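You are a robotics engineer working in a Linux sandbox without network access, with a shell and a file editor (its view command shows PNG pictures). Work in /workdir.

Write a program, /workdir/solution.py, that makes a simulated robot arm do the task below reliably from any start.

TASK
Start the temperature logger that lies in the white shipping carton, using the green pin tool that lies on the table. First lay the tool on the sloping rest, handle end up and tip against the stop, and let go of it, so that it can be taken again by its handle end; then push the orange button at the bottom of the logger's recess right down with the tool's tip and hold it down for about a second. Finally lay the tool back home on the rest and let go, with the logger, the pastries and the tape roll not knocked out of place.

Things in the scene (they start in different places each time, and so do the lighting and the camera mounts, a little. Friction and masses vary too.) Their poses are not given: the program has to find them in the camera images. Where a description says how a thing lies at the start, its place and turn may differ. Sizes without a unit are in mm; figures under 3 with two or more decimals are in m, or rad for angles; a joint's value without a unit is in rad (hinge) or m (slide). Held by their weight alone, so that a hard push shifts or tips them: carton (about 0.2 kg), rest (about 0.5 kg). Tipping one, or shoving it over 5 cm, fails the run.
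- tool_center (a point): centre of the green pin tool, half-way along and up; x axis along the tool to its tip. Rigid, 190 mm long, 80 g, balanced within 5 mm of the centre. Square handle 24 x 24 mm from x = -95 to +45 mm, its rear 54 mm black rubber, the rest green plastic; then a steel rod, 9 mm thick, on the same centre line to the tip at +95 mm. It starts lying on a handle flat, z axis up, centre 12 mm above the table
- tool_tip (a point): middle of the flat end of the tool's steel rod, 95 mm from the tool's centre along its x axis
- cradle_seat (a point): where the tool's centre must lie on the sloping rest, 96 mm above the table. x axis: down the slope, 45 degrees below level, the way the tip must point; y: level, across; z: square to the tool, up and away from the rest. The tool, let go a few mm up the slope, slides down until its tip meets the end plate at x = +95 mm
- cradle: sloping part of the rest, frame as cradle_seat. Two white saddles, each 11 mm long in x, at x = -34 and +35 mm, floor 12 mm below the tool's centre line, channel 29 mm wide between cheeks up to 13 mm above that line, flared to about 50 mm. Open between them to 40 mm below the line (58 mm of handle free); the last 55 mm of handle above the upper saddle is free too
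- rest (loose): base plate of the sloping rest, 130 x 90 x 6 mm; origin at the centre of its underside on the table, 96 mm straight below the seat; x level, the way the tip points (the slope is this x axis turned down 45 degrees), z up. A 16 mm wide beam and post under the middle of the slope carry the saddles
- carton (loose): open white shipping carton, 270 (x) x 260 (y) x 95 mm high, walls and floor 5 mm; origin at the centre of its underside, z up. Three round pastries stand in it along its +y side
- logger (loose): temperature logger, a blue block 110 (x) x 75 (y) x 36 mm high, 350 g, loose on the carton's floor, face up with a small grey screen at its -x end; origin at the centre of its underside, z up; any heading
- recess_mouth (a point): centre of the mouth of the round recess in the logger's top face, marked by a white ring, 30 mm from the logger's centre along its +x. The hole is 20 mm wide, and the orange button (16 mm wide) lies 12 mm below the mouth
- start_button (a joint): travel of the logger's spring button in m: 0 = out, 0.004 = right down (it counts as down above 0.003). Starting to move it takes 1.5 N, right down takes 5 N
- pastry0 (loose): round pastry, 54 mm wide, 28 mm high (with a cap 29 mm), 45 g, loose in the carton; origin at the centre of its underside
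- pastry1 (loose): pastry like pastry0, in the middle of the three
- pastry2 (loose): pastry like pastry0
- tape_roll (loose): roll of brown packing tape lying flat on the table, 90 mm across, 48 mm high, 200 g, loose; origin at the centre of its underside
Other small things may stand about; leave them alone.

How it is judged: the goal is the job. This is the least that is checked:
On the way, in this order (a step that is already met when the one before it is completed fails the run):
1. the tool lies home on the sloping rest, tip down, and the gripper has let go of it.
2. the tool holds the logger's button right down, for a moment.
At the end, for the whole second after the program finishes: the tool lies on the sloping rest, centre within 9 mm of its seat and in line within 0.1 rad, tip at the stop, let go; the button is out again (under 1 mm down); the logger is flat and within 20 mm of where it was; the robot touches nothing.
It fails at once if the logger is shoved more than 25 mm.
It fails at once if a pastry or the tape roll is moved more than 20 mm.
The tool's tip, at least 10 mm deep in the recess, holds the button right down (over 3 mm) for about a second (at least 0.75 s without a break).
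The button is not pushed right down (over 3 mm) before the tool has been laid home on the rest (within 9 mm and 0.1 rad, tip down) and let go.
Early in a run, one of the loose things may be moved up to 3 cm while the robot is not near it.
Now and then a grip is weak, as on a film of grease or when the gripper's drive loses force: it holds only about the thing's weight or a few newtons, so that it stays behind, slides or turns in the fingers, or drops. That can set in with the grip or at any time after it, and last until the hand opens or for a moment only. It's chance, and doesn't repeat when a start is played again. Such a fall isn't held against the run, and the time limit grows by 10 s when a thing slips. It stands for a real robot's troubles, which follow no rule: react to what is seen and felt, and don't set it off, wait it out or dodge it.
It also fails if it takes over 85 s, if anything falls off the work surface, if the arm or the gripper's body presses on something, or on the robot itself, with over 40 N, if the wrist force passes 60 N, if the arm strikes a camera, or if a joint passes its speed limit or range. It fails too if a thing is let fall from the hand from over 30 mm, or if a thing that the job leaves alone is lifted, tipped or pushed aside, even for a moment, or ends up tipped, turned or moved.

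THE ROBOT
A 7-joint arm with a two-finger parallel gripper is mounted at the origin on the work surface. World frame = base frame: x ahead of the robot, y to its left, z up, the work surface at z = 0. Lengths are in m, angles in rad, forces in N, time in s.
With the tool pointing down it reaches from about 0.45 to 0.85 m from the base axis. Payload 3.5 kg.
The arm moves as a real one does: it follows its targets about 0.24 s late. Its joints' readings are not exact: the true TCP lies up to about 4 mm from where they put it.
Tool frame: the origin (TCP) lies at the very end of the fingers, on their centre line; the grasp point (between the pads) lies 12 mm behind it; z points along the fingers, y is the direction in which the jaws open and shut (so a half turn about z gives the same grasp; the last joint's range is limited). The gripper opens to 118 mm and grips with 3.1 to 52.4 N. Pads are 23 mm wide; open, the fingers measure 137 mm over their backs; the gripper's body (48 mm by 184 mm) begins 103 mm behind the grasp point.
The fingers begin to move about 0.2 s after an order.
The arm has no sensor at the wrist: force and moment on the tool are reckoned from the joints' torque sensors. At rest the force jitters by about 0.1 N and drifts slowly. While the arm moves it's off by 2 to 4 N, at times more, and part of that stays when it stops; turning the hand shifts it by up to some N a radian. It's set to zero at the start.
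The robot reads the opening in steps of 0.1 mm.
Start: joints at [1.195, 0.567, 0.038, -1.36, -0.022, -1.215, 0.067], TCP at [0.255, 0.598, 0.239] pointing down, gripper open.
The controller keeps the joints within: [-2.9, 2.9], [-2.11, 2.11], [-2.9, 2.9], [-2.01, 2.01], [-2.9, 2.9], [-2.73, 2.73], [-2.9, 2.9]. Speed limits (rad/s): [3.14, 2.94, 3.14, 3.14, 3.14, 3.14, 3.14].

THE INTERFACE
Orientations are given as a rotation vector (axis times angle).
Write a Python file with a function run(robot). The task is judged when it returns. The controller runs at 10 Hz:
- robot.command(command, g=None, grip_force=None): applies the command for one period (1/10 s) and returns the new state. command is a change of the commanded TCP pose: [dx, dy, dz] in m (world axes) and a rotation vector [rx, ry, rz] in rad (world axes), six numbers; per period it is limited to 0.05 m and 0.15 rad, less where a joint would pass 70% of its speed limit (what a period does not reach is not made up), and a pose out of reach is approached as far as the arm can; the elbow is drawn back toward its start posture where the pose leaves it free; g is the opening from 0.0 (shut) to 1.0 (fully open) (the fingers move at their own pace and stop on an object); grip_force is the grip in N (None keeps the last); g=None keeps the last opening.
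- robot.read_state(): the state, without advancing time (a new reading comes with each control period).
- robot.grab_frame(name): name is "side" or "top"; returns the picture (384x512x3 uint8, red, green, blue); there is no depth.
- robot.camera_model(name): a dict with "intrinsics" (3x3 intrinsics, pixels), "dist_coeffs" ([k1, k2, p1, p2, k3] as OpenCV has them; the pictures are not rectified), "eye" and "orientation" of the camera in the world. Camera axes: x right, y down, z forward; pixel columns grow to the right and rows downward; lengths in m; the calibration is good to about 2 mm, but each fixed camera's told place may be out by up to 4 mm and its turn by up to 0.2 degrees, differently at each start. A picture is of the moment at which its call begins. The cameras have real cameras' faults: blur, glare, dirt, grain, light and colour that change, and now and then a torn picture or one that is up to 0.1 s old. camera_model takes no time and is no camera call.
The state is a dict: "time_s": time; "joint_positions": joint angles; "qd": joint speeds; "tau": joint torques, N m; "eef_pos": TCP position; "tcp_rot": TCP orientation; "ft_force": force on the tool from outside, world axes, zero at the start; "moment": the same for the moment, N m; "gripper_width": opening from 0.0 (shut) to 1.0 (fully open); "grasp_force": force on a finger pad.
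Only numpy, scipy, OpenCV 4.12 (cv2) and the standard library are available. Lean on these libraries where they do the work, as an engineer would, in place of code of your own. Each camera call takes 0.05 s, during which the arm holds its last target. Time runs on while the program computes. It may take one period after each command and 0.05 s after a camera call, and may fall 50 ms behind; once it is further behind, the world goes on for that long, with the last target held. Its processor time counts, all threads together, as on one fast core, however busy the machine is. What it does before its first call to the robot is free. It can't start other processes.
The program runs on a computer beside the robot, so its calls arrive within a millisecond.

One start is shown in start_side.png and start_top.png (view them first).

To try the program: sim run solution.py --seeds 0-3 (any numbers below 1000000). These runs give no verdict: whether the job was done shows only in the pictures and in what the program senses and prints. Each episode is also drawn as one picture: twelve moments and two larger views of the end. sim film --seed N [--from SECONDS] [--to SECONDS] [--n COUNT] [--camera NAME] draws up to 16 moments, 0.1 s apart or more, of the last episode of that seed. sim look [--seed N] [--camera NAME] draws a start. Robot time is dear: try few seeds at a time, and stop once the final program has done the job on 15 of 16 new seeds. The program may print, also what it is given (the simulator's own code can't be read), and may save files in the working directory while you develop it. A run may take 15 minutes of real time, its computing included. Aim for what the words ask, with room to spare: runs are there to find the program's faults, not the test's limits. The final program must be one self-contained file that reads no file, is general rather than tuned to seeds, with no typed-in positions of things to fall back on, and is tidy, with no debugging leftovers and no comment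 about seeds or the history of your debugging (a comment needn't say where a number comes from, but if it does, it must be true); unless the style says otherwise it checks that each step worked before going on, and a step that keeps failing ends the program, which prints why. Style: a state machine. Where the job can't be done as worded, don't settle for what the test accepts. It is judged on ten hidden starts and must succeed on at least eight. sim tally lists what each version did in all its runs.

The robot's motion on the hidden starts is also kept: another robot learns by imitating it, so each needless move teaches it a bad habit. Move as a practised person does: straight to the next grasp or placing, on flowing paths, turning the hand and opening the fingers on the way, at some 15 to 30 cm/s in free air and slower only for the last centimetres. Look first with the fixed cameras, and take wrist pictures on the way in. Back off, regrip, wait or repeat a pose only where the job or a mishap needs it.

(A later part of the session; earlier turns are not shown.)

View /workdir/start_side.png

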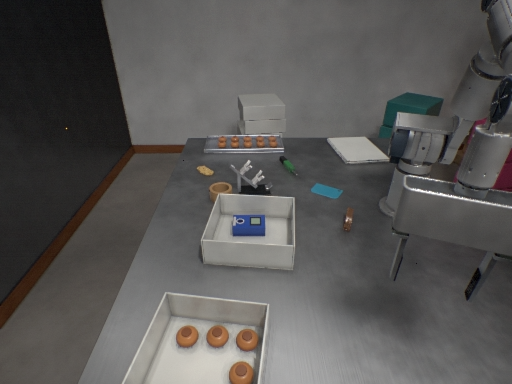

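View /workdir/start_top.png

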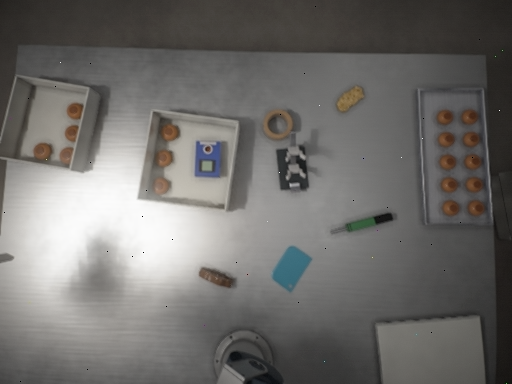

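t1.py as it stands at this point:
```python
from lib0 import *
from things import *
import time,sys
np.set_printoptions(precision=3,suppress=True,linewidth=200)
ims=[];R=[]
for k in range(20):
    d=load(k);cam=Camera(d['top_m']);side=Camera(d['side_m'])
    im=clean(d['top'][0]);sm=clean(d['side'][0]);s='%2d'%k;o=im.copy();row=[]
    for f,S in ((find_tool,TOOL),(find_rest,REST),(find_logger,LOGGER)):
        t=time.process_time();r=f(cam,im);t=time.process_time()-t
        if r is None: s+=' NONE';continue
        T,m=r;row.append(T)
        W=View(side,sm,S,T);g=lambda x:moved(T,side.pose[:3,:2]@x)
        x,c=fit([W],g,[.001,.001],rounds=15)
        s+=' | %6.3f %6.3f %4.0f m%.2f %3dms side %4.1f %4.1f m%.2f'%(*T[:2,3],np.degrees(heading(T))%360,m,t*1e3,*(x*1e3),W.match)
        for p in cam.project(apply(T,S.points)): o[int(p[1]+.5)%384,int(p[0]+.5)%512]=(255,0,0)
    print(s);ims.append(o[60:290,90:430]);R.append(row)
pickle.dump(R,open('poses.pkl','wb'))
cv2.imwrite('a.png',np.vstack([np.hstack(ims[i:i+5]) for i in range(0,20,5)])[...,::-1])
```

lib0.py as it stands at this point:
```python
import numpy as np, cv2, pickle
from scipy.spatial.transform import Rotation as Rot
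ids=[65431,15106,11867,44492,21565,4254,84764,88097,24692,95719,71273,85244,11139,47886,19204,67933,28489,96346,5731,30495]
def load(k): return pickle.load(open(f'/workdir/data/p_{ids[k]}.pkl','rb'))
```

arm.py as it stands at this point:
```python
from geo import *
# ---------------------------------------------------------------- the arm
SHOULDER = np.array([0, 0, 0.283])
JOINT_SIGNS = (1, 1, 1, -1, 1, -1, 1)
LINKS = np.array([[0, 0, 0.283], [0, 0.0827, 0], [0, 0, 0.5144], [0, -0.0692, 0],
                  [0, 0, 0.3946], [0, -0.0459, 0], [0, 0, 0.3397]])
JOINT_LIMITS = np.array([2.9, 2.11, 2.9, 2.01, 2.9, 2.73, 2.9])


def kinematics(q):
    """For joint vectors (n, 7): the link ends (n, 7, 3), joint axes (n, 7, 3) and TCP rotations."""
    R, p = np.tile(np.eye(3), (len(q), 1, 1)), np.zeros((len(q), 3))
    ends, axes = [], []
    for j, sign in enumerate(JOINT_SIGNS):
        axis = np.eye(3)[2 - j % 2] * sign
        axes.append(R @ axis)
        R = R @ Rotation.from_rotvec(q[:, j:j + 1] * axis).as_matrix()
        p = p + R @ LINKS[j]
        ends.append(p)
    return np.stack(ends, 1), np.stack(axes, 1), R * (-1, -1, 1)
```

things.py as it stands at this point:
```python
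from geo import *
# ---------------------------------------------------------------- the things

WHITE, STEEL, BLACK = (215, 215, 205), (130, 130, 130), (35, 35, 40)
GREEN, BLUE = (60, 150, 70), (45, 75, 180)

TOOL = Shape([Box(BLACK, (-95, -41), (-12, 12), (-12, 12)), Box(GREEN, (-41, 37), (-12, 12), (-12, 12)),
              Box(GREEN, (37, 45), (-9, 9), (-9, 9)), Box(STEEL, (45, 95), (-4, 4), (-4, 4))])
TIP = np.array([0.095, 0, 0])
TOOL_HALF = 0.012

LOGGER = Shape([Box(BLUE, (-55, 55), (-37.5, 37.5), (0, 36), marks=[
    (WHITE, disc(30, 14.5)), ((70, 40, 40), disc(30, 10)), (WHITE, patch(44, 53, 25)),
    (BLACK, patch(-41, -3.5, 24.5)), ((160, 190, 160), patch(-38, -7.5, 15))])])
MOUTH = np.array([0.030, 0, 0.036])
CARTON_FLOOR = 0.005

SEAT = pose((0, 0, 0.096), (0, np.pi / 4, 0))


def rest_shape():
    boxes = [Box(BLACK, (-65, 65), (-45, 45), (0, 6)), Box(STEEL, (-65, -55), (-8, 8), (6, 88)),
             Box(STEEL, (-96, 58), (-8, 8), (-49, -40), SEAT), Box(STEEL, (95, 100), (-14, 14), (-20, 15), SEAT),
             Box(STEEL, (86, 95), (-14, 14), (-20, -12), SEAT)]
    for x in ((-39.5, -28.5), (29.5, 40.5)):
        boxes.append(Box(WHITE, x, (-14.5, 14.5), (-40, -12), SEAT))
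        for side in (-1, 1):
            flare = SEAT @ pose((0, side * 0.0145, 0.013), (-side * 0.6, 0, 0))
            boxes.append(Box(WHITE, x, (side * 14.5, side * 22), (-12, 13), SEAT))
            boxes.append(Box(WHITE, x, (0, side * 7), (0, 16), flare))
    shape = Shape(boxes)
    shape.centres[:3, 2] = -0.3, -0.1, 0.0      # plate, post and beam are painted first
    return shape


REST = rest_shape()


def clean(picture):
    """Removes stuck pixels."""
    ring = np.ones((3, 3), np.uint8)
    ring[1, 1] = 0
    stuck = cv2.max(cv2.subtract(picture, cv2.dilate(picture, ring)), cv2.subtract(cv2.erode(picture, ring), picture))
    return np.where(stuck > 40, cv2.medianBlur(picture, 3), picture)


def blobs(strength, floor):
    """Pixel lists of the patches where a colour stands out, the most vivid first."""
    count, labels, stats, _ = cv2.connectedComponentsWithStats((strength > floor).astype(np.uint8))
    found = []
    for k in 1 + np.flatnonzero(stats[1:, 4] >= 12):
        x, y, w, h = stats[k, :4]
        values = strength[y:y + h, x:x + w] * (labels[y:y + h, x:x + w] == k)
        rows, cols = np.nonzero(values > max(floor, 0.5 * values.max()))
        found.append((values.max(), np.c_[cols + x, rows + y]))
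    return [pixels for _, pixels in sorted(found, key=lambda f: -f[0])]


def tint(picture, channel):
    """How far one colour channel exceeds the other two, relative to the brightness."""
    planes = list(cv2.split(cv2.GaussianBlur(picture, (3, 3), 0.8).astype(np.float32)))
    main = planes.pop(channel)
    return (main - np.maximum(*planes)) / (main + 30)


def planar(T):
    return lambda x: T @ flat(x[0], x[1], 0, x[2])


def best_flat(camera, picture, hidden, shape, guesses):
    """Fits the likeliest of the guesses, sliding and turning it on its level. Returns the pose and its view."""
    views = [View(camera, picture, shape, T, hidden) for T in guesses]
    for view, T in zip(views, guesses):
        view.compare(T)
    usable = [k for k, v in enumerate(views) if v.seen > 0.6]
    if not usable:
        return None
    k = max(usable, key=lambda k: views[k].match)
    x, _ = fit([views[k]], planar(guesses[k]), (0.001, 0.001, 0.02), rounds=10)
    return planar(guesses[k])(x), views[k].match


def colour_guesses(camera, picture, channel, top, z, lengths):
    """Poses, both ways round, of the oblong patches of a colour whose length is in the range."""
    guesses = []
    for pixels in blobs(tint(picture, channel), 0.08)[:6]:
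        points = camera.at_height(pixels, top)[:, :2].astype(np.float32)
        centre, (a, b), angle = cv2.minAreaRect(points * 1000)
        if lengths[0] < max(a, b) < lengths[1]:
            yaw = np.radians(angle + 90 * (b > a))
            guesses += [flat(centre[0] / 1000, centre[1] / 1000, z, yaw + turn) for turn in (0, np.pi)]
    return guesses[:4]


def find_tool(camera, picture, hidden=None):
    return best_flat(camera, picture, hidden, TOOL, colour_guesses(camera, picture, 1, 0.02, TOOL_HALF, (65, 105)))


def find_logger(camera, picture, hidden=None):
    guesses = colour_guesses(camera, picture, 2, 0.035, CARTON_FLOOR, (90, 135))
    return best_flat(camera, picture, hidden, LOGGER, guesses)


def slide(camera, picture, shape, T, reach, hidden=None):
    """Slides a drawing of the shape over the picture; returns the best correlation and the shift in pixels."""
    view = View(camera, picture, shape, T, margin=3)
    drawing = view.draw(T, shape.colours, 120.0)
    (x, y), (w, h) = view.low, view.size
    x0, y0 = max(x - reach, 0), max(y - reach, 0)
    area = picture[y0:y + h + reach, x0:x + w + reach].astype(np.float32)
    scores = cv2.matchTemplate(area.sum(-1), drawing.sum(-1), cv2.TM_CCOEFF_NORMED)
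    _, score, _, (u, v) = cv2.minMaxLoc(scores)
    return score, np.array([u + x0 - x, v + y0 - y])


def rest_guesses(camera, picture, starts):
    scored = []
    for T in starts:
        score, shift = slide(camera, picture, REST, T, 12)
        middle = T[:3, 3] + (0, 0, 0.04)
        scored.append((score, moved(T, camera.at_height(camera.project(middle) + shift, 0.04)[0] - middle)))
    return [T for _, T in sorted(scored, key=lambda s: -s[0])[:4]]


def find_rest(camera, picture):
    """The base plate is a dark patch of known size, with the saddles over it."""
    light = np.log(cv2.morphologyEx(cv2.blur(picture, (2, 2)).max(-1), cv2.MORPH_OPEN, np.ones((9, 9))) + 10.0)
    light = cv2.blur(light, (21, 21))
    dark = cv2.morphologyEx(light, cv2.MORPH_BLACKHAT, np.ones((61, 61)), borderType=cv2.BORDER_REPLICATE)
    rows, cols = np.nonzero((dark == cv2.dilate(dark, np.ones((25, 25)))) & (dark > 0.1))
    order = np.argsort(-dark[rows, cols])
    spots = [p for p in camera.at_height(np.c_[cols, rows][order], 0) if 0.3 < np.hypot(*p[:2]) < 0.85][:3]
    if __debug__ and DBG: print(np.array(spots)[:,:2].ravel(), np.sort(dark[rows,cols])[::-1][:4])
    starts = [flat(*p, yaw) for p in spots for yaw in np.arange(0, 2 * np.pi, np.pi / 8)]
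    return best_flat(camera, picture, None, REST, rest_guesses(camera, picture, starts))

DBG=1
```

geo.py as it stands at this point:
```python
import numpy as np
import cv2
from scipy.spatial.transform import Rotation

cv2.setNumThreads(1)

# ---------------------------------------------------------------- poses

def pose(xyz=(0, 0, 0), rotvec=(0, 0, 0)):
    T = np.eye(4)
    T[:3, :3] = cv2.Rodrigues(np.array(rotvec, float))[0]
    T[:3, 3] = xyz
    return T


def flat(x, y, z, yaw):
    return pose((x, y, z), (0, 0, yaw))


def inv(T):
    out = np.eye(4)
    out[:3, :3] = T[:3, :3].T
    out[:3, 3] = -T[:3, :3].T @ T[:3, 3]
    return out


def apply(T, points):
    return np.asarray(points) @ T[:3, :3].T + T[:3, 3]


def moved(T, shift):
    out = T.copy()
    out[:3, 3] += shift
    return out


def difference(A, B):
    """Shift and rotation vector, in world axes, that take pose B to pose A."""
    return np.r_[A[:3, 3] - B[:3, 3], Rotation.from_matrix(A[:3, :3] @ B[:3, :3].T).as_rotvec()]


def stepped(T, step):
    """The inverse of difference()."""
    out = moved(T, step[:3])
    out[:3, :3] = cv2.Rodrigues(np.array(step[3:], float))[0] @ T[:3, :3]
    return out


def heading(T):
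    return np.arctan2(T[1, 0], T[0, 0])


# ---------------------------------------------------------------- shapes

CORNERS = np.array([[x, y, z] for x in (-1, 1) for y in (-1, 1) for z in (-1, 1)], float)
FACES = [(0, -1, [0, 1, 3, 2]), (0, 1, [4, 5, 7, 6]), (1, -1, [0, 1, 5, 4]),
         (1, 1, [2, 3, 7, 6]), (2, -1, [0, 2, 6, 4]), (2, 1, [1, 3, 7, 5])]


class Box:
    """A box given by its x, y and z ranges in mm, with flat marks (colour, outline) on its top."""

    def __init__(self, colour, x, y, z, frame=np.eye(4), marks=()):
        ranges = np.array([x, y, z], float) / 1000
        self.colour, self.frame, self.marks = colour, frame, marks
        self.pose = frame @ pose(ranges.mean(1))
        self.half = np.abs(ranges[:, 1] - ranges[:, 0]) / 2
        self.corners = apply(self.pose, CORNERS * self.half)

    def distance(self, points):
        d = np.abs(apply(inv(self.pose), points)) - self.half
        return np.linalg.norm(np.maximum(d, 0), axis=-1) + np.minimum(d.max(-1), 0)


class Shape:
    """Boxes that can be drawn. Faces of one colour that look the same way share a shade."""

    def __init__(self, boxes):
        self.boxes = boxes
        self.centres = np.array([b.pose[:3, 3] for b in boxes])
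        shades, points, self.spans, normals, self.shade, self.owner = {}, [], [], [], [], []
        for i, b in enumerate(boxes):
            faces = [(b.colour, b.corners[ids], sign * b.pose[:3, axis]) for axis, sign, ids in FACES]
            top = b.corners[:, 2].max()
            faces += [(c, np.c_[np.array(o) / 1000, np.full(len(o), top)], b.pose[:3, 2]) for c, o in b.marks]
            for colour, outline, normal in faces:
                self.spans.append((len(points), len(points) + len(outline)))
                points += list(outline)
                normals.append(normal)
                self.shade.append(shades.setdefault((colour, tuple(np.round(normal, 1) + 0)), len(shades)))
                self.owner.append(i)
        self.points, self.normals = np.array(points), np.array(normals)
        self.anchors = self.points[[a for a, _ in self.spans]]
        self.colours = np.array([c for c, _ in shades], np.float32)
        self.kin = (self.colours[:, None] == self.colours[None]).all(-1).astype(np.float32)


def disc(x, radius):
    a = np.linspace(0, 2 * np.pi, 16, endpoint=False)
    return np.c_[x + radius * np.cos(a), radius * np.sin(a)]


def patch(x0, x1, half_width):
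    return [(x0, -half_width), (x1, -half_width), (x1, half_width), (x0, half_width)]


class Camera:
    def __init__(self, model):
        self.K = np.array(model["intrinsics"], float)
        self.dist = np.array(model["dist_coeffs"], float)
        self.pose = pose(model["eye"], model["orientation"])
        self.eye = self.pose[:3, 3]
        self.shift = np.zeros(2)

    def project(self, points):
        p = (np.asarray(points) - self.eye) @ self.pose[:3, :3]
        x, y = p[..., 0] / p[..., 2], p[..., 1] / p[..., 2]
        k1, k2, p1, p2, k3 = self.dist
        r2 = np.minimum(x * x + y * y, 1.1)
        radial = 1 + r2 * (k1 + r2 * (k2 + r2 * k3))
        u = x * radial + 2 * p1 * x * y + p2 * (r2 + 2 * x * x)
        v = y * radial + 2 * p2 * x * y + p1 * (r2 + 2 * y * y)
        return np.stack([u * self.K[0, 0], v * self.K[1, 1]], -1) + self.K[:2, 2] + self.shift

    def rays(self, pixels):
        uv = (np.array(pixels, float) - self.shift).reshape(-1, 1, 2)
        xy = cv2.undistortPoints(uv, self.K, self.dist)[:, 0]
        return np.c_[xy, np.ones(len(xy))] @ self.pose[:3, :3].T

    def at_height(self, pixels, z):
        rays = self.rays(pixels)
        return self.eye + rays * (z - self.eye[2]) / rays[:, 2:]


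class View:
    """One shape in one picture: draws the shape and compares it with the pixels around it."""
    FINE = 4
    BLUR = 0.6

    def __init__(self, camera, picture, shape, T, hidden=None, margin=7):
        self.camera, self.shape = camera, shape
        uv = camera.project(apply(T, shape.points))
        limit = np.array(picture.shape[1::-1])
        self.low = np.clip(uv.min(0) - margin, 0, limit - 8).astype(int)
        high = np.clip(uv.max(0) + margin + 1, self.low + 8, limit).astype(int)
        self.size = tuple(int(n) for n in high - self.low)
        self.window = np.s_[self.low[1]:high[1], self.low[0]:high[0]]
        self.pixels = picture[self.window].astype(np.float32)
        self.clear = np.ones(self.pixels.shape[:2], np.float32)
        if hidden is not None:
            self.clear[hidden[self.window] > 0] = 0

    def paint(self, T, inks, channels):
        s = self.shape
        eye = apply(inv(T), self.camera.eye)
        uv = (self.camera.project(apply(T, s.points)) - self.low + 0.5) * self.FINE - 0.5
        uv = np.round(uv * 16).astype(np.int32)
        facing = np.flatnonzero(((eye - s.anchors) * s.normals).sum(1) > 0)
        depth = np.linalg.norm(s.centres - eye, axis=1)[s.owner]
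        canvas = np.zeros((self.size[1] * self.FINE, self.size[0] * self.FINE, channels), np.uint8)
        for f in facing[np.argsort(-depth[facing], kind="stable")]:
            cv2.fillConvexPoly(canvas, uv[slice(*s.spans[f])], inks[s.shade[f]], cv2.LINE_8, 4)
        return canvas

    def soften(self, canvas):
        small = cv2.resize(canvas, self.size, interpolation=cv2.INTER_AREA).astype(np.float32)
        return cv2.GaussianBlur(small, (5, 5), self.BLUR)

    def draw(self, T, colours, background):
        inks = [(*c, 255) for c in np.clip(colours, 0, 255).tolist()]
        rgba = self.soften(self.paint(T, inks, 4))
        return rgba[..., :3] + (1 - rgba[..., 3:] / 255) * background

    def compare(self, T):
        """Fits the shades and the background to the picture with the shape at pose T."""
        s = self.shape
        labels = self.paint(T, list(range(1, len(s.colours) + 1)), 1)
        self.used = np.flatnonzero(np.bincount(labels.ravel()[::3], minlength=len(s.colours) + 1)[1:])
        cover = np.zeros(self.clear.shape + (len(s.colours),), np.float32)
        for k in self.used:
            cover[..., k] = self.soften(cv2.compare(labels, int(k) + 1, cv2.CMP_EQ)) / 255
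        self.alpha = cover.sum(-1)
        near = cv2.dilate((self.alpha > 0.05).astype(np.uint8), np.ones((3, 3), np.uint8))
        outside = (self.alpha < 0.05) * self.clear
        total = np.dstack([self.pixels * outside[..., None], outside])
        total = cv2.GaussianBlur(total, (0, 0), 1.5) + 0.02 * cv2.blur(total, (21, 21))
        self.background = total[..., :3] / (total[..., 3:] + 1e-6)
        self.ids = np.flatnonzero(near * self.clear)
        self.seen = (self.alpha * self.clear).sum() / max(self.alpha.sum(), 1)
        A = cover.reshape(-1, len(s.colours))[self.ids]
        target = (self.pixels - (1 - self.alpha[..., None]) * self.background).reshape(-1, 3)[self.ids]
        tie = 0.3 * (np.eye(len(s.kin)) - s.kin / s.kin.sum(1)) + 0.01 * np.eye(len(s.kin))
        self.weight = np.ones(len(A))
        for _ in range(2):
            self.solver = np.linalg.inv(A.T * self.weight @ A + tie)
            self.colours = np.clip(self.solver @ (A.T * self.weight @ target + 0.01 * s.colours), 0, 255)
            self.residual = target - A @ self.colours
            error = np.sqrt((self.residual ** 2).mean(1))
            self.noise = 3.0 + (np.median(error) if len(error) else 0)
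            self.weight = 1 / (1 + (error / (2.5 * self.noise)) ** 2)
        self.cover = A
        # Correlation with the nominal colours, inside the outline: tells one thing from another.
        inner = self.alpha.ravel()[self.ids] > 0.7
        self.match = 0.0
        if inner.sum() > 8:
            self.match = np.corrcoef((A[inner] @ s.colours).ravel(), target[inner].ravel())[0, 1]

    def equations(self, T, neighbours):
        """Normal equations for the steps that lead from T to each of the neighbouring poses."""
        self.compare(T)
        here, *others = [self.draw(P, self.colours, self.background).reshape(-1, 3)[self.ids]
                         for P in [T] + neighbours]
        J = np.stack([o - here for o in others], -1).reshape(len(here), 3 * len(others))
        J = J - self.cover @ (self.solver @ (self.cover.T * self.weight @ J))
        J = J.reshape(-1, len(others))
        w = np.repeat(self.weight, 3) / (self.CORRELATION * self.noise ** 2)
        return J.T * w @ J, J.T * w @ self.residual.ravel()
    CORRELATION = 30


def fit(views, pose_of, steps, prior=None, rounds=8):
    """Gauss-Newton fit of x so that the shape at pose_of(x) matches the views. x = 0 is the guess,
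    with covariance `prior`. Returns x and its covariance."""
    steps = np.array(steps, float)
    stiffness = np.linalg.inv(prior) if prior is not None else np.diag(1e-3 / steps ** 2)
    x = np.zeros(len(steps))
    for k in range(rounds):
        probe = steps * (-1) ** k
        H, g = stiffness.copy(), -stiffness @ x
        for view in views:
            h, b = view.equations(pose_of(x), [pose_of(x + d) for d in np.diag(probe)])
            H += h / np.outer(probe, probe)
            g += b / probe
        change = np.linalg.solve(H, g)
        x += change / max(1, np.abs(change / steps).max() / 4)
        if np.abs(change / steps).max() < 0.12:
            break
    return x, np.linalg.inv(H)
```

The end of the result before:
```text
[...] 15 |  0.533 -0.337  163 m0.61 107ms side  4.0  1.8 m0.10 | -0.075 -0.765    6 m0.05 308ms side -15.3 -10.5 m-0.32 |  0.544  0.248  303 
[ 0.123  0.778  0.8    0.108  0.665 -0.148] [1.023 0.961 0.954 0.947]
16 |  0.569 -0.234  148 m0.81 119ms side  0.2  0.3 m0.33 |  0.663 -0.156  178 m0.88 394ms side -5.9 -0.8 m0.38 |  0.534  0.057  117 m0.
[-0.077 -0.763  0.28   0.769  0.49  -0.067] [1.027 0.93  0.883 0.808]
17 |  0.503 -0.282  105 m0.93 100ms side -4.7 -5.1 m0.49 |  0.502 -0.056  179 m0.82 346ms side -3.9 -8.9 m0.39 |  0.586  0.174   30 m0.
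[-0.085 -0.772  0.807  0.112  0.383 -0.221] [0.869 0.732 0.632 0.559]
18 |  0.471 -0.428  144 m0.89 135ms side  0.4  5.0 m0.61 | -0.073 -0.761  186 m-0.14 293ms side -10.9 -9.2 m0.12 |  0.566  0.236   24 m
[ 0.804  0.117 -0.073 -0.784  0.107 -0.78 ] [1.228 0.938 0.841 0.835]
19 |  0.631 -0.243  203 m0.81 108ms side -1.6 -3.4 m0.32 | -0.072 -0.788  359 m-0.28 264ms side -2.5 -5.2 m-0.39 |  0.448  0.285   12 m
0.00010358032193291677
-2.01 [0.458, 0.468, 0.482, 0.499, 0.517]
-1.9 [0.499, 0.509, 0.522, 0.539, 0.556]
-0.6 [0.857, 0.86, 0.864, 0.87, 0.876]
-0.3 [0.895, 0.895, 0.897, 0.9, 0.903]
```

```bash
cd /workdir; python3 - <<'E'
s=open('things.py').read()
a=s.index("def slide(")
s=s[:a]+'''def slide(camera, grey, shape, T, reach):
    """Slides a drawing of the shape over the picture; returns the best correlation and the shift in pixels."""
    view = View(camera, grey, shape, T, margin=3)
    drawing = view.soften(view.paint(T, (shape.colours.mean(1) + 1).tolist(), 1, blank=120))
    (x, y), (w, h) = view.low, view.size
    x0, y0 = max(x - reach, 0), max(y - reach, 0)
    scores = cv2.matchTemplate(grey[y0:y + h + reach, x0:x + w + reach], drawing, cv2.TM_CCOEFF_NORMED)
    _, score, _, (u, v) = cv2.minMaxLoc(scores)
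    return score, np.array([u + x0 - x, v + y0 - y])


def rest_guesses(camera, grey, starts, reach, count):
    scored = []
    for T in starts:
        score, shift = slide(camera, grey, REST, T, reach)
        middle = T[:3, 3] + (0, 0, 0.04)
        scored.append((score, moved(T, camera.at_height(camera.project(middle) + shift, 0.04)[0] - middle)))
    return [T for _, T in sorted(scored, key=lambda s: -s[0])[:count]]


def find_rest(camera, picture, hidden=None, near=None):
    grey = picture.mean(-1, dtype=np.float32)
    if near is None:
        grid = [flat(x, y, 0, yaw) for x in (0.45, 0.65) for y in np.arange(-0.4, 0.5, 0.2)
                for yaw in np.arange(0, 2 * np.pi, np.pi / 8)]
        starts = rest_guesses(camera, grey, grid, 38, 6)
    else:
        starts = [near]
    starts = [T @ flat(0, 0, 0, turn) for T in starts for turn in (-0.15, 0, 0.15)]
    guesses = rest_guesses(camera, grey, starts, 13, 3) + ([] if near is None else [near])
    return best_flat(camera, picture, hidden, REST, guesses)
'''
open('things.py','w').write(s)
s=open('geo.py').read()
s=s.replace("def paint(self, T, inks, channels):","def paint(self, T, inks, channels, blank=0):").replace("canvas = np.zeros((self.size[1] * self.FINE, self.size[0] * self.FINE, channels), np.uint8)","canvas = np.full((self.size[1] * self.FINE, self.size[0] * self.FINE, channels), blank, np.uint8)")
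open('geo.py','w').write(s)
E
export OPENBLAS_NUM_THREADS=1; python3 t1.py | cut -c1-5,6-135
```

View /workdir/a.png

```text
 0 |  0.623 -0.234  204 m0.75  70ms side  2.7  4.4 m0.88 |  0.448 -0.164  184 m0.86 439ms side  3.2  1.6 m0.90 |  0.524  0.190   67 m0.
 1 |  0.569 -0.324   99 m0.90 128ms side -2.5 -0.5 m0.77 |  0.419 -0.085  194 m0.80 435ms side -5.0 -1.6 m0.90 |  0.636  0.200  333 m0.
 2 |  0.522 -0.225  169 m0.80  42ms side -1.5 -0.0 m0.52 |  0.609 -0.081  188 m0.87 445ms side -1.5  4.2 m0.90 |  0.545  0.211  190 m0.
 3 |  0.617 -0.278  169 m0.89  45ms side  0.6  0.0 m0.53 |  0.559 -0.091  174 m0.84 464ms side  1.2 -1.1 m0.87 |  0.575  0.191  243 m0.
 4 |  0.551 -0.341  188 m0.90  86ms side -6.5  5.5 m0.76 |  0.580 -0.010  169 m0.80 455ms side -1.0 -0.8 m0.59 |  0.562  0.230  228 m0.
 5 |  0.488 -0.398  185 m0.80  42ms side -4.7  1.9 m0.89 |  0.481 -0.055  167 m0.84 395ms side -1.9  0.2 m0.92 |  0.528  0.268  192 m0.
 6 |  0.488 -0.240  186 m0.87  83ms side -1.7 -2.5 m0.34 |  0.484 -0.050  180 m0.78 428ms side -1.3  2.2 m0.86 |  0.544  0.246  298 m0.
 7 |  0.547 -0.302  206 m0.85  62ms side -4.4  1.3 m0.75 |  0.393 -0.165  166 m0.87 371ms side -2.2  0.0 m0.93 |  0.450  0.210  113 m0.
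 8 |  0.514 -0.263  123 m0.87 117ms side  2.3 -2.0 m0.70 |  0.663 -0.086  174 m0.86 467ms side  2.2 -1.7 m0.74 |  0.497  0.179  324 m0.
 9 |  0.474 -0.377  133 m0.87  64ms side  0.2  7.6 m0.83 |  0.612 -0.022  194 m0.86 490ms side  1.6  4.7 m0.66 |  0.648  0.236  156 m0.
10 |  0.550 -0.264  171 m0.90 100ms side -2.0  5.0 m0.75 |  0.460 -0.166  193 m0.86 435ms side -1.5  4.0 m0.89 |  0.574  0.173  113 m0.
11 |  0.384 -0.401  158 m0.85 109ms side -6.7  0.1 m0.75 |  0.546 -0.037  179 m0.80 444ms side -9.8 -1.0 m0.61 |  0.602  0.177  212 m0.
12 |  0.572 -0.395  186 m0.75  62ms side -5.7 -0.5 m0.66 |  0.643 -0.171  191 m0.86 540ms side -4.1 -2.0 m0.34 |  0.492  0.167  203 m0.
13 |  0.500 -0.410  157 m0.86 115ms side  3.6  0.8 m0.85 |  0.541 -0.097  181 m0.83 421ms side  0.6  0.9 m-0.01 |  0.539  0.120  168 m0
14 |  0.451 -0.277  195 m0.76  93ms side -3.1 -1.3 m0.60 |  0.408 -0.141  178 m0.79 464ms side -3.9  1.3 m0.30 |  0.522  0.095   78 m0.
15 |  0.533 -0.337  163 m0.61 107ms side  4.0  1.8 m0.10 |  0.621 -0.008  193 m0.80 490ms side  2.6  2.3 m0.73 |  0.544  0.248  303 m0.
16 |  0.569 -0.234  148 m0.81 124ms side  0.2  0.3 m0.33 |  0.663 -0.157  178 m0.88 419ms side -5.8 -0.8 m0.38 |  0.534  0.057  117 m0.
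17 |  0.503 -0.282  105 m0.93 103ms side -4.7 -5.1 m0.49 |  0.502 -0.056  179 m0.82 454ms side -3.9 -8.8 m0.39 |  0.586  0.174   30 m0.
18 |  0.471 -0.428  144 m0.89 127ms side  0.4  5.0 m0.61 |  0.402 -0.214  166 m0.86 399ms side -0.8  5.2 m0.89 |  0.566  0.236   24 m0.
19 |  0.631 -0.243  203 m0.81 106ms side -1.6 -3.4 m0.32 |  0.501 -0.136  179 m0.83 444ms side -2.3 -2.4 m0.40 |  0.448  0.285   12 m0.
```

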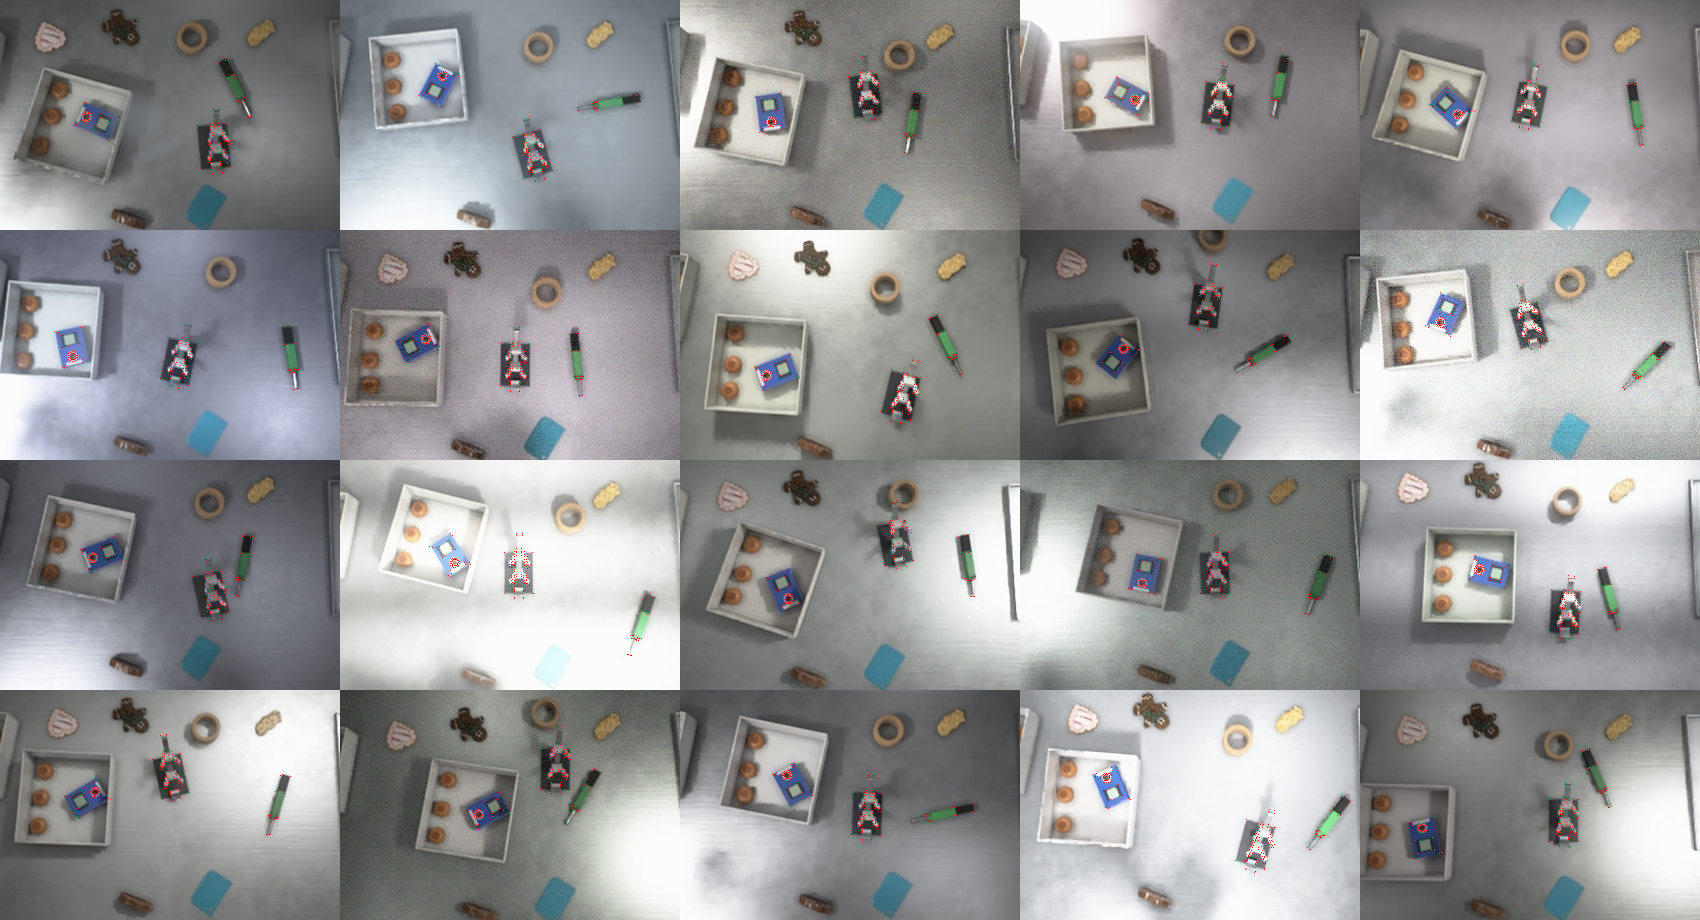

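```bash
cd /workdir; python3 - <<'E'
s=open('things.py').read()
s=s.replace('''REST = rest_shape()
''','''REST = rest_shape()
CHEEKS = [b for b in REST.boxes if b.colour == WHITE and b.half[1] < 0.01]

# The carton is so nearly square that it is taken as a square with walls thick enough for either heading.
CARTON_HEIGHT = 0.095
WALLS = [Box(WHITE, (125, 135), (-135, 135), (0, 95), flat(0, 0, 0, k * np.pi / 2)) for k in range(4)]
''')
s+='''

def find_carton(camera, picture, logger):
    """Finds the rim as a square of edges around the logger, in a view from straight above."""
    cell, half = 0.004, 68
    grid = np.mgrid[-half:half + 1, -half:half + 1].T * cell + logger[:2, 3]
    uv = camera.project(np.dstack([grid, np.full(grid.shape[:2], CARTON_HEIGHT)])).astype(np.float32)
    grey = cv2.remap(cv2.GaussianBlur(picture.mean(-1, dtype=np.float32), (0, 0), 0.8), uv, None, cv2.INTER_LINEAR)
    edges = np.sqrt(np.minimum(np.hypot(cv2.Sobel(grey, -1, 1, 0), cv2.Sobel(grey, -1, 0, 1)), 120))
    found = []
    for yaw in np.radians(np.arange(-45, 45, 2.5)):
        rim = np.zeros((97, 97), np.float32)
        corners = apply(flat(48, 48, 0, yaw), CORNERS[[0, 2, 6, 4]] * 0.132 / cell)[:, :2]
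        cv2.polylines(rim, [np.int32(corners * 16)], True, 1.0, 1, cv2.LINE_8, 4)
        _, score, _, spot = cv2.minMaxLoc(cv2.matchTemplate(edges, rim / rim.sum(), cv2.TM_CCORR))
        found.append((score, *((np.array(spot) + 48 - half) * cell + logger[:2, 3]), yaw))
    _, x, y, yaw = max(found)
    return flat(x, y, 0, yaw)
'''
open('things.py','w').write(s)
E
cat >> arm.py <<'E'


def follow(q, goals):
    """Where the joints (n, 7) end up on the way to the TCP poses (n, 4, 4), and how far short they stay."""
    q = q.copy()
    for _ in range(22):
        ends, axes, R = kinematics(q)
        error = np.c_[goals[:, :3, 3] - ends[:, 6],
                      Rotation.from_matrix(goals[:, :3, :3] @ R.transpose(0, 2, 1)).as_rotvec()]
        size = np.linalg.norm(error * (1, 1, 1, 0.35, 0.35, 0.35), axis=1)
        pivots = np.concatenate([np.zeros((len(q), 1, 3)), ends[:, :6]], 1)
        J = np.concatenate([np.cross(axes, ends[:, 6:] - pivots), axes], 2).transpose(0, 2, 1)
        step = error * np.minimum(1, 0.08 / (size[:, None] + 1e-9))
        pull = np.zeros_like(q)
        pull[:, 2] = -0.15 * q[:, 2]
        step -= (J @ pull[..., None])[..., 0]
        q += pull + (J.transpose(0, 2, 1) @ np.linalg.solve(J @ J.transpose(0, 2, 1) + 1e-3 * np.eye(6), step[..., None]))[..., 0]
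    return q, size


def strain(q, short):
    """Cost of postures: zero when comfortable, above 1 near a joint's limit or with the arm stretched."""
    margin = np.minimum((JOINT_LIMITS - np.abs(q)).min(1), (-q[:, 3] - 0.3) * 0.6)
    return (np.maximum(0.3 - margin, 0) / 0.22) ** 2 + (short / 0.01) ** 2


PAD_DEPTH = 0.012
MAX_OPENING = 0.118
BODY = [Box(None, (-24, 24), (-92, 92), (-205, -115)), Box(None, (-40, 40), (-40, 40), (-340, -205))]


def fingers(opening):
    inner = 500 * opening
    return [Box(None, (-11.5, 11.5), (side * inner, side * (inner + 10)), (-115, 0)) for side in (-1, 1)]


def surface(boxes, spacing=0.008):
    """Points along the edges and over the fingertip-side face of boxes."""
    points = []
    for b in boxes:
        axes = [np.linspace(-1, 1, int(2 * h / spacing) + 2) for h in b.half]
        grid = np.stack(np.meshgrid(*axes), -1).reshape(-1, 3)
        keep = ((np.abs(grid) == 1).sum(1) >= 2) | (grid[:, 2] == 1)
        points.append(apply(b.pose, grid[keep] * b.half))
    return np.vstack(points)


def grip(along, above, lean):
    """TCP pose in the tool's frame: pads at (along, above), fingers leaning from square towards the tip."""
    return pose((along, 0, above), (0, np.pi - lean, 0)) @ pose((0, 0, PAD_DEPTH))
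E
cat > t2.py <<'E'
from lib0 import *
from things import *
from arm import *
import time
np.set_printoptions(precision=1,suppress=True,linewidth=250)
R=pickle.load(open('poses.pkl','rb'))
q0=np.array([1.195,0.567,0.038,-1.36,-0.022,-1.215,0.067])
ims=[]
def clear(H,pts,rest):
    p=apply(inv(rest)@H,pts);return min(b.distance(p).min() for b in REST.boxes)
for k in range(20):
    tool,rest,logger=R[k]
    d=load(k);cam=Camera(d['top_m']);im=clean(d['top'][0]);t=time.time()
    C=find_carton(cam,im,logger)
    cv2.polylines(im,[np.int32(cam.project(apply(C,CORNERS[[1,3,7,5]]*(.132,.132,.095)))*16)],True,(255,0,0),1,8,4);ims.append(im[60:290,90:430])
    print(k,tool[:2,3]*100,rest[:2,3]*100)
    A=np.radians(np.arange(0,70,5))
    for x in (0,-.068):
        G=np.array([grip(x+(0.016*np.sin(a)*.6 if x==0 else 0),0.004+.012*np.cos(a)+.0115*np.sin(a)-.012,a) for a in A])
        q1,s1=follow(np.tile(q0,(len(A),1)),tool@G);q2,s2=follow(q1,rest@SEAT@G)
        c1=[clear(tool@g,surface(BODY[:1]+fingers(.05)),rest)*1e3 for g in G]
        c2=[clear(rest@SEAT@g,surface(BODY[:1]+fingers(.034)),rest)*1e3 for g in G]
        print('  ',x,'str',np.minimum(np.maximum(strain(q1,s1),strain(q2,s2)),9),'clr',np.minimum(c1,99).astype(int))
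        if k==0:print(np.int32(c2),q1[5],q2[5])
cv2.imwrite('a.png',np.vstack([np.hstack(ims[i:i+5]) for i in range(0,20,5)])[...,::-1])
E
python3 t2.py
```

View /workdir/a.png

```text
0 [ 62.3 -23.4] [ 44.8 -16.4]
   0 str [9.  9.  9.  9.  7.9 6.2 5.  3.9 2.9 2.1 1.4 0.8 0.7 1.7] clr [13 21 29 37 44 52 60 68 74 73 73 73 73 74]
[17 16 14 12 11  9  8  7  4  3  2  0  0 -1] [-0.2  1.1 -0.1 -1.2 -0.2 -1.3 -0.5] [-0.5  0.4  0.1 -2.3  0.5 -0.2 -0.9]
   -0.068 str [9.  9.  6.9 5.2 4.1 3.2 2.3 1.5 0.9 2.  9.  9.  9.  9. ] clr [77 87 96 99 99 99 99 99 99 99 99 99 99 99]
[17 15 15 14 13 13 12 12 11 11 11 12 12 12] [-0.1  1.2 -0.  -0.9 -0.2 -1.5 -0.5] [-0.3  0.3 -0.  -2.1  0.4 -0.4 -0.7]
1 [ 56.9 -32.4] [41.9 -8.5]
   0 str [9.  9.  9.  9.  9.  9.  7.6 6.3 5.1 3.9 2.9 2.1 1.3 0.8] clr [99 99 99 99 99 99 99 99 99 99 99 99 99 99]
   -0.068 str [9.  9.  9.  8.1 6.6 5.4 4.3 3.2 2.3 1.5 1.5 3.5 9.  9. ] clr [99 99 99 99 99 99 99 99 99 99 99 99 99 99]
2 [ 52.2 -22.5] [60.9 -8.1]
   0 str [8.8 7.3 5.2 3.2 1.9 1.1 0.6 0.2 0.  0.  0.  0.  0.  0.1] clr [39 37 36 35 35 34 34 35 35 36 37 40 44 45]
   -0.068 str [5.6 3.6 1.8 0.9 0.4 0.1 0.  0.  0.  0.2 0.8 2.2 9.  9. ] clr [40 41 40 39 41 44 48 54 58 61 65 70 71 67]
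3 [ 61.7 -27.8] [55.9 -9.1]
   0 str [9.  9.  7.4 5.3 3.7 2.6 1.7 1.  0.5 1.6 9.  9.  9.  9. ] clr [68 72 77 80 81 82 83 85 88 92 96 98 98 98]
   -0.068 str [7.2 5.3 3.5 2.3 1.4 0.8 2.4 9.  9.  9.  9.  9.  9.  9. ] clr [88 92 96 99 99 99 99 99 99 99 99 99 99 99]
4 [ 55.1 -34.1] [58. -1.]
   0 str [8.2 6.3 4.5 3.4 2.7 2.  1.3 0.7 0.3 0.  0.  0.2 0.6 1.4] clr [99 99 99 99 99 99 99 99 99 99 99 99 99 99]
   -0.068 str [4.3 2.8 2.  1.5 1.  0.5 0.2 0.1 0.6 1.7 9.  9.  9.  9. ] clr [99 99 99 99 99 99 99 99 99 99 99 99 99 99]
5 [ 48.8 -39.8] [48.1 -5.5]
   0 str [9.  9.  9.  9.  7.2 6.1 5.  3.8 2.7 1.8 1.  0.5 0.1 0.2] clr [99 99 99 99 99 99 99 99 99 99 99 99 99 99]
   -0.068 str [9.  8.7 6.2 5.  4.2 3.3 2.3 1.4 0.7 0.3 0.8 2.2 9.  9. ] clr [99 99 99 99 99 99 99 99 99 99 99 99 99 99]
6 [ 48.8 -24. ] [48.4 -5. ]
   0 str [9.  9.  9.  9.  8.2 6.4 5.  3.8 2.7 1.8 1.  0.5 0.1 0. ] clr [66 67 68 68 67 66 67 69 71 71 72 71 65 60]
   -0.068 str [9.  9.  8.3 5.8 4.4 3.2 2.2 1.4 0.7 0.2 0.  0.  0.2 0.6] clr [69 71 72 74 77 79 78 78 78 79 82 86 90 95]
7 [ 54.7 -30.2] [ 39.3 -16.5]
   0 str [9.  9.  9.  9.  9.  9.  8.1 6.6 5.2 4.  2.9 2.  1.2 0.7] clr [28 28 26 27 30 35 41 48 54 61 68 75 83 87]
   -0.068 str [9.  9.  9.  9.  7.1 5.7 4.4 3.3 2.3 1.4 0.8 0.3 0.5 1.1] clr [54 62 69 77 85 93 99 99 99 99 99 99 99 99]
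8 [ 51.4 -26.3] [66.3 -8.6]
   0 str [4.3 3.2 2.1 1.3 0.6 0.2 0.  0.  0.  0.  0.  0.  0.  0.1] clr [97 99 99 99 99 99 99 99 99 99 99 99 99 99]
   -0.068 str [1.9 1.1 0.5 0.1 0.  0.  0.  0.  0.  0.1 0.5 1.2 3.  9. ] clr [99 99 99 99 99 99 99 99 99 99 99 99 99 99]
9 [ 47.4 -37.7] [61.2 -2.2]
   0 str [8.9 7.4 5.4 3.3 2.1 1.2 0.6 0.2 0.  0.  0.1 0.3 0.9 2.1] clr [99 99 99 99 99 99 99 99 99 99 99 99 99 99]
   -0.068 str [5.7 3.8 2.  1.  0.5 0.1 0.  0.2 0.8 2.5 9.  9.  9.  9. ] clr [99 99 99 99 99 99 99 99 99 99 99 99 99 99]
10 [ 55.  -26.4] [ 46.  -16.6]
   0 str [9.  9.  9.  7.8 6.  5.  4.  3.2 2.4 1.7 1.1 0.6 0.7 1.6] clr [13 16 19 22 27 32 32 32 32 33 32 32 32 32]
   -0.068 str [9.  8.9 5.1 4.1 3.3 2.5 1.8 1.2 0.7 2.  9.  9.  9.  9. ] clr [54 63 71 80 85 85 85 85 85 85 85 85 86 86]
11 [ 38.4 -40.1] [54.6 -3.7]
   0 str [9.  9.  8.7 6.3 4.7 3.5 2.5 1.6 0.9 0.4 0.1 0.  0.  0. ] clr [99 99 99 99 99 99 99 99 99 99 99 99 99 99]
   -0.068 str [8.6 6.4 4.3 3.  2.1 1.3 0.7 0.2 0.  0.  0.1 0.4 1.2 3.3] clr [99 99 99 99 99 99 99 99 99 99 99 99 99 99]
12 [ 57.2 -39.5] [ 64.3 -17.1]
   0 str [4.7 2.9 1.5 0.8 0.3 0.1 0.  0.  0.1 0.4 1.2 3.9 6.2 9. ] clr [99 98 95 93 92 91 91 90 90 90 90 90 89 84]
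   -0.068 str [1.8 0.6 0.2 0.  0.  0.1 0.7 2.3 5.8 9.  9.  9.  9.  9. ] clr [94 93 94 94 94 94 93 94 96 98 99 99 94 90]
13 [ 50. -41.] [54.1 -9.7]
   0 str [9.  9.  9.  6.7 4.6 3.3 2.3 1.5 0.8 0.3 0.8 2.2 9.  9. ] clr [99 99 99 99 99 99 99 99 99 99 99 99 99 99]
   -0.068 str [9.  7.3 4.6 2.9 1.9 1.1 0.5 1.4 9.  9.  9.  9.  9.  9. ] clr [99 99 99 99 99 99 99 99 99 99 99 99 99 99]
14 [ 45.1 -27.7] [ 40.8 -14.1]
   0 str [9.  9.  9.  9.  9.  9.  7.7 6.3 5.  3.9 2.8 1.9 1.2 0.7] clr [18 18 18 19 19 15 12 14 20 15 12 15 22 28]
   -0.068 str [9.  9.  9.  8.1 6.6 5.4 4.2 3.1 2.1 1.4 0.7 0.3 0.1 0. ] clr [12 14 14 13 13 12 16 23 31 40 47 47 47 47]
15 [ 53.3 -33.7] [62.1 -0.8]
   0 str [8.4 6.7 4.7 2.9 1.8 1.  0.5 0.1 0.  0.  0.3 0.9 2.4 9. ] clr [99 99 99 99 99 99 99 99 99 99 99 99 99 99]
   -0.068 str [5.1 3.2 1.6 0.8 0.3 0.1 0.1 0.6 2.1 5.9 9.  9.  9.  9. ] clr [99 99 99 99 99 99 99 99 99 99 99 99 99 99]
16 [ 56.9 -23.4] [ 66.3 -15.7]
   0 str [4.6 3.4 2.  0.9 0.4 0.1 0.  0.  0.  0.  0.1 0.6 1.4 3.8] clr [ 8  9  9  2  3  9 10  7  0  7 12 11 11 11]
   -0.068 str [2.1 1.  0.3 0.  0.  0.  0.  0.3 1.2 4.8 9.  9.  9.  9. ] clr [ 9  3  3 11 18 23 28 32 33 33 34 34 34 34]
17 [ 50.3 -28.2] [50.2 -5.6]
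   0 str [9.  9.  9.  9.  7.3 5.5 4.2 3.  2.  1.2 0.6 0.2 0.  0. ] clr [99 99 99 99 99 99 99 99 99 99 99 99 99 99]
   -0.068 str [9.  9.  7.3 5.3 3.8 2.7 1.7 0.9 0.4 0.1 0.  0.1 0.4 1. ] clr [99 99 99 99 99 99 99 99 99 99 99 99 99 99]
18 [ 47.1 -42.8] [ 40.2 -21.4]
   0 str [9.  9.  9.  9.  9.  7.9 6.3 5.  3.8 2.7 1.8 1.8 9.  9. ] clr [92 98 99 99 99 99 99 99 99 99 99 99 99 99]
   -0.068 str [9.  9.  9.  7.3 5.6 4.3 3.2 2.2 4.8 9.  9.  9.  9.  9. ] clr [99 99 99 99 99 99 99 99 99 99 99 99 99 99]
19 [ 63.1 -24.3] [ 50.1 -13.6]
   0 str [9.  9.  9.  9.  6.1 4.5 3.3 2.4 1.5 0.9 0.4 0.6 1.6 9. ] clr [11 11 10 10  8 11 17 25 33 41 49 50 50 50]
   -0.068 str [9.  9.  6.3 3.9 2.8 1.9 1.1 0.6 1.5 9.  9.  9.  9.  9. ] clr [32 41 49 57 66 74 83 92 99 99 99 99 99 99]
```

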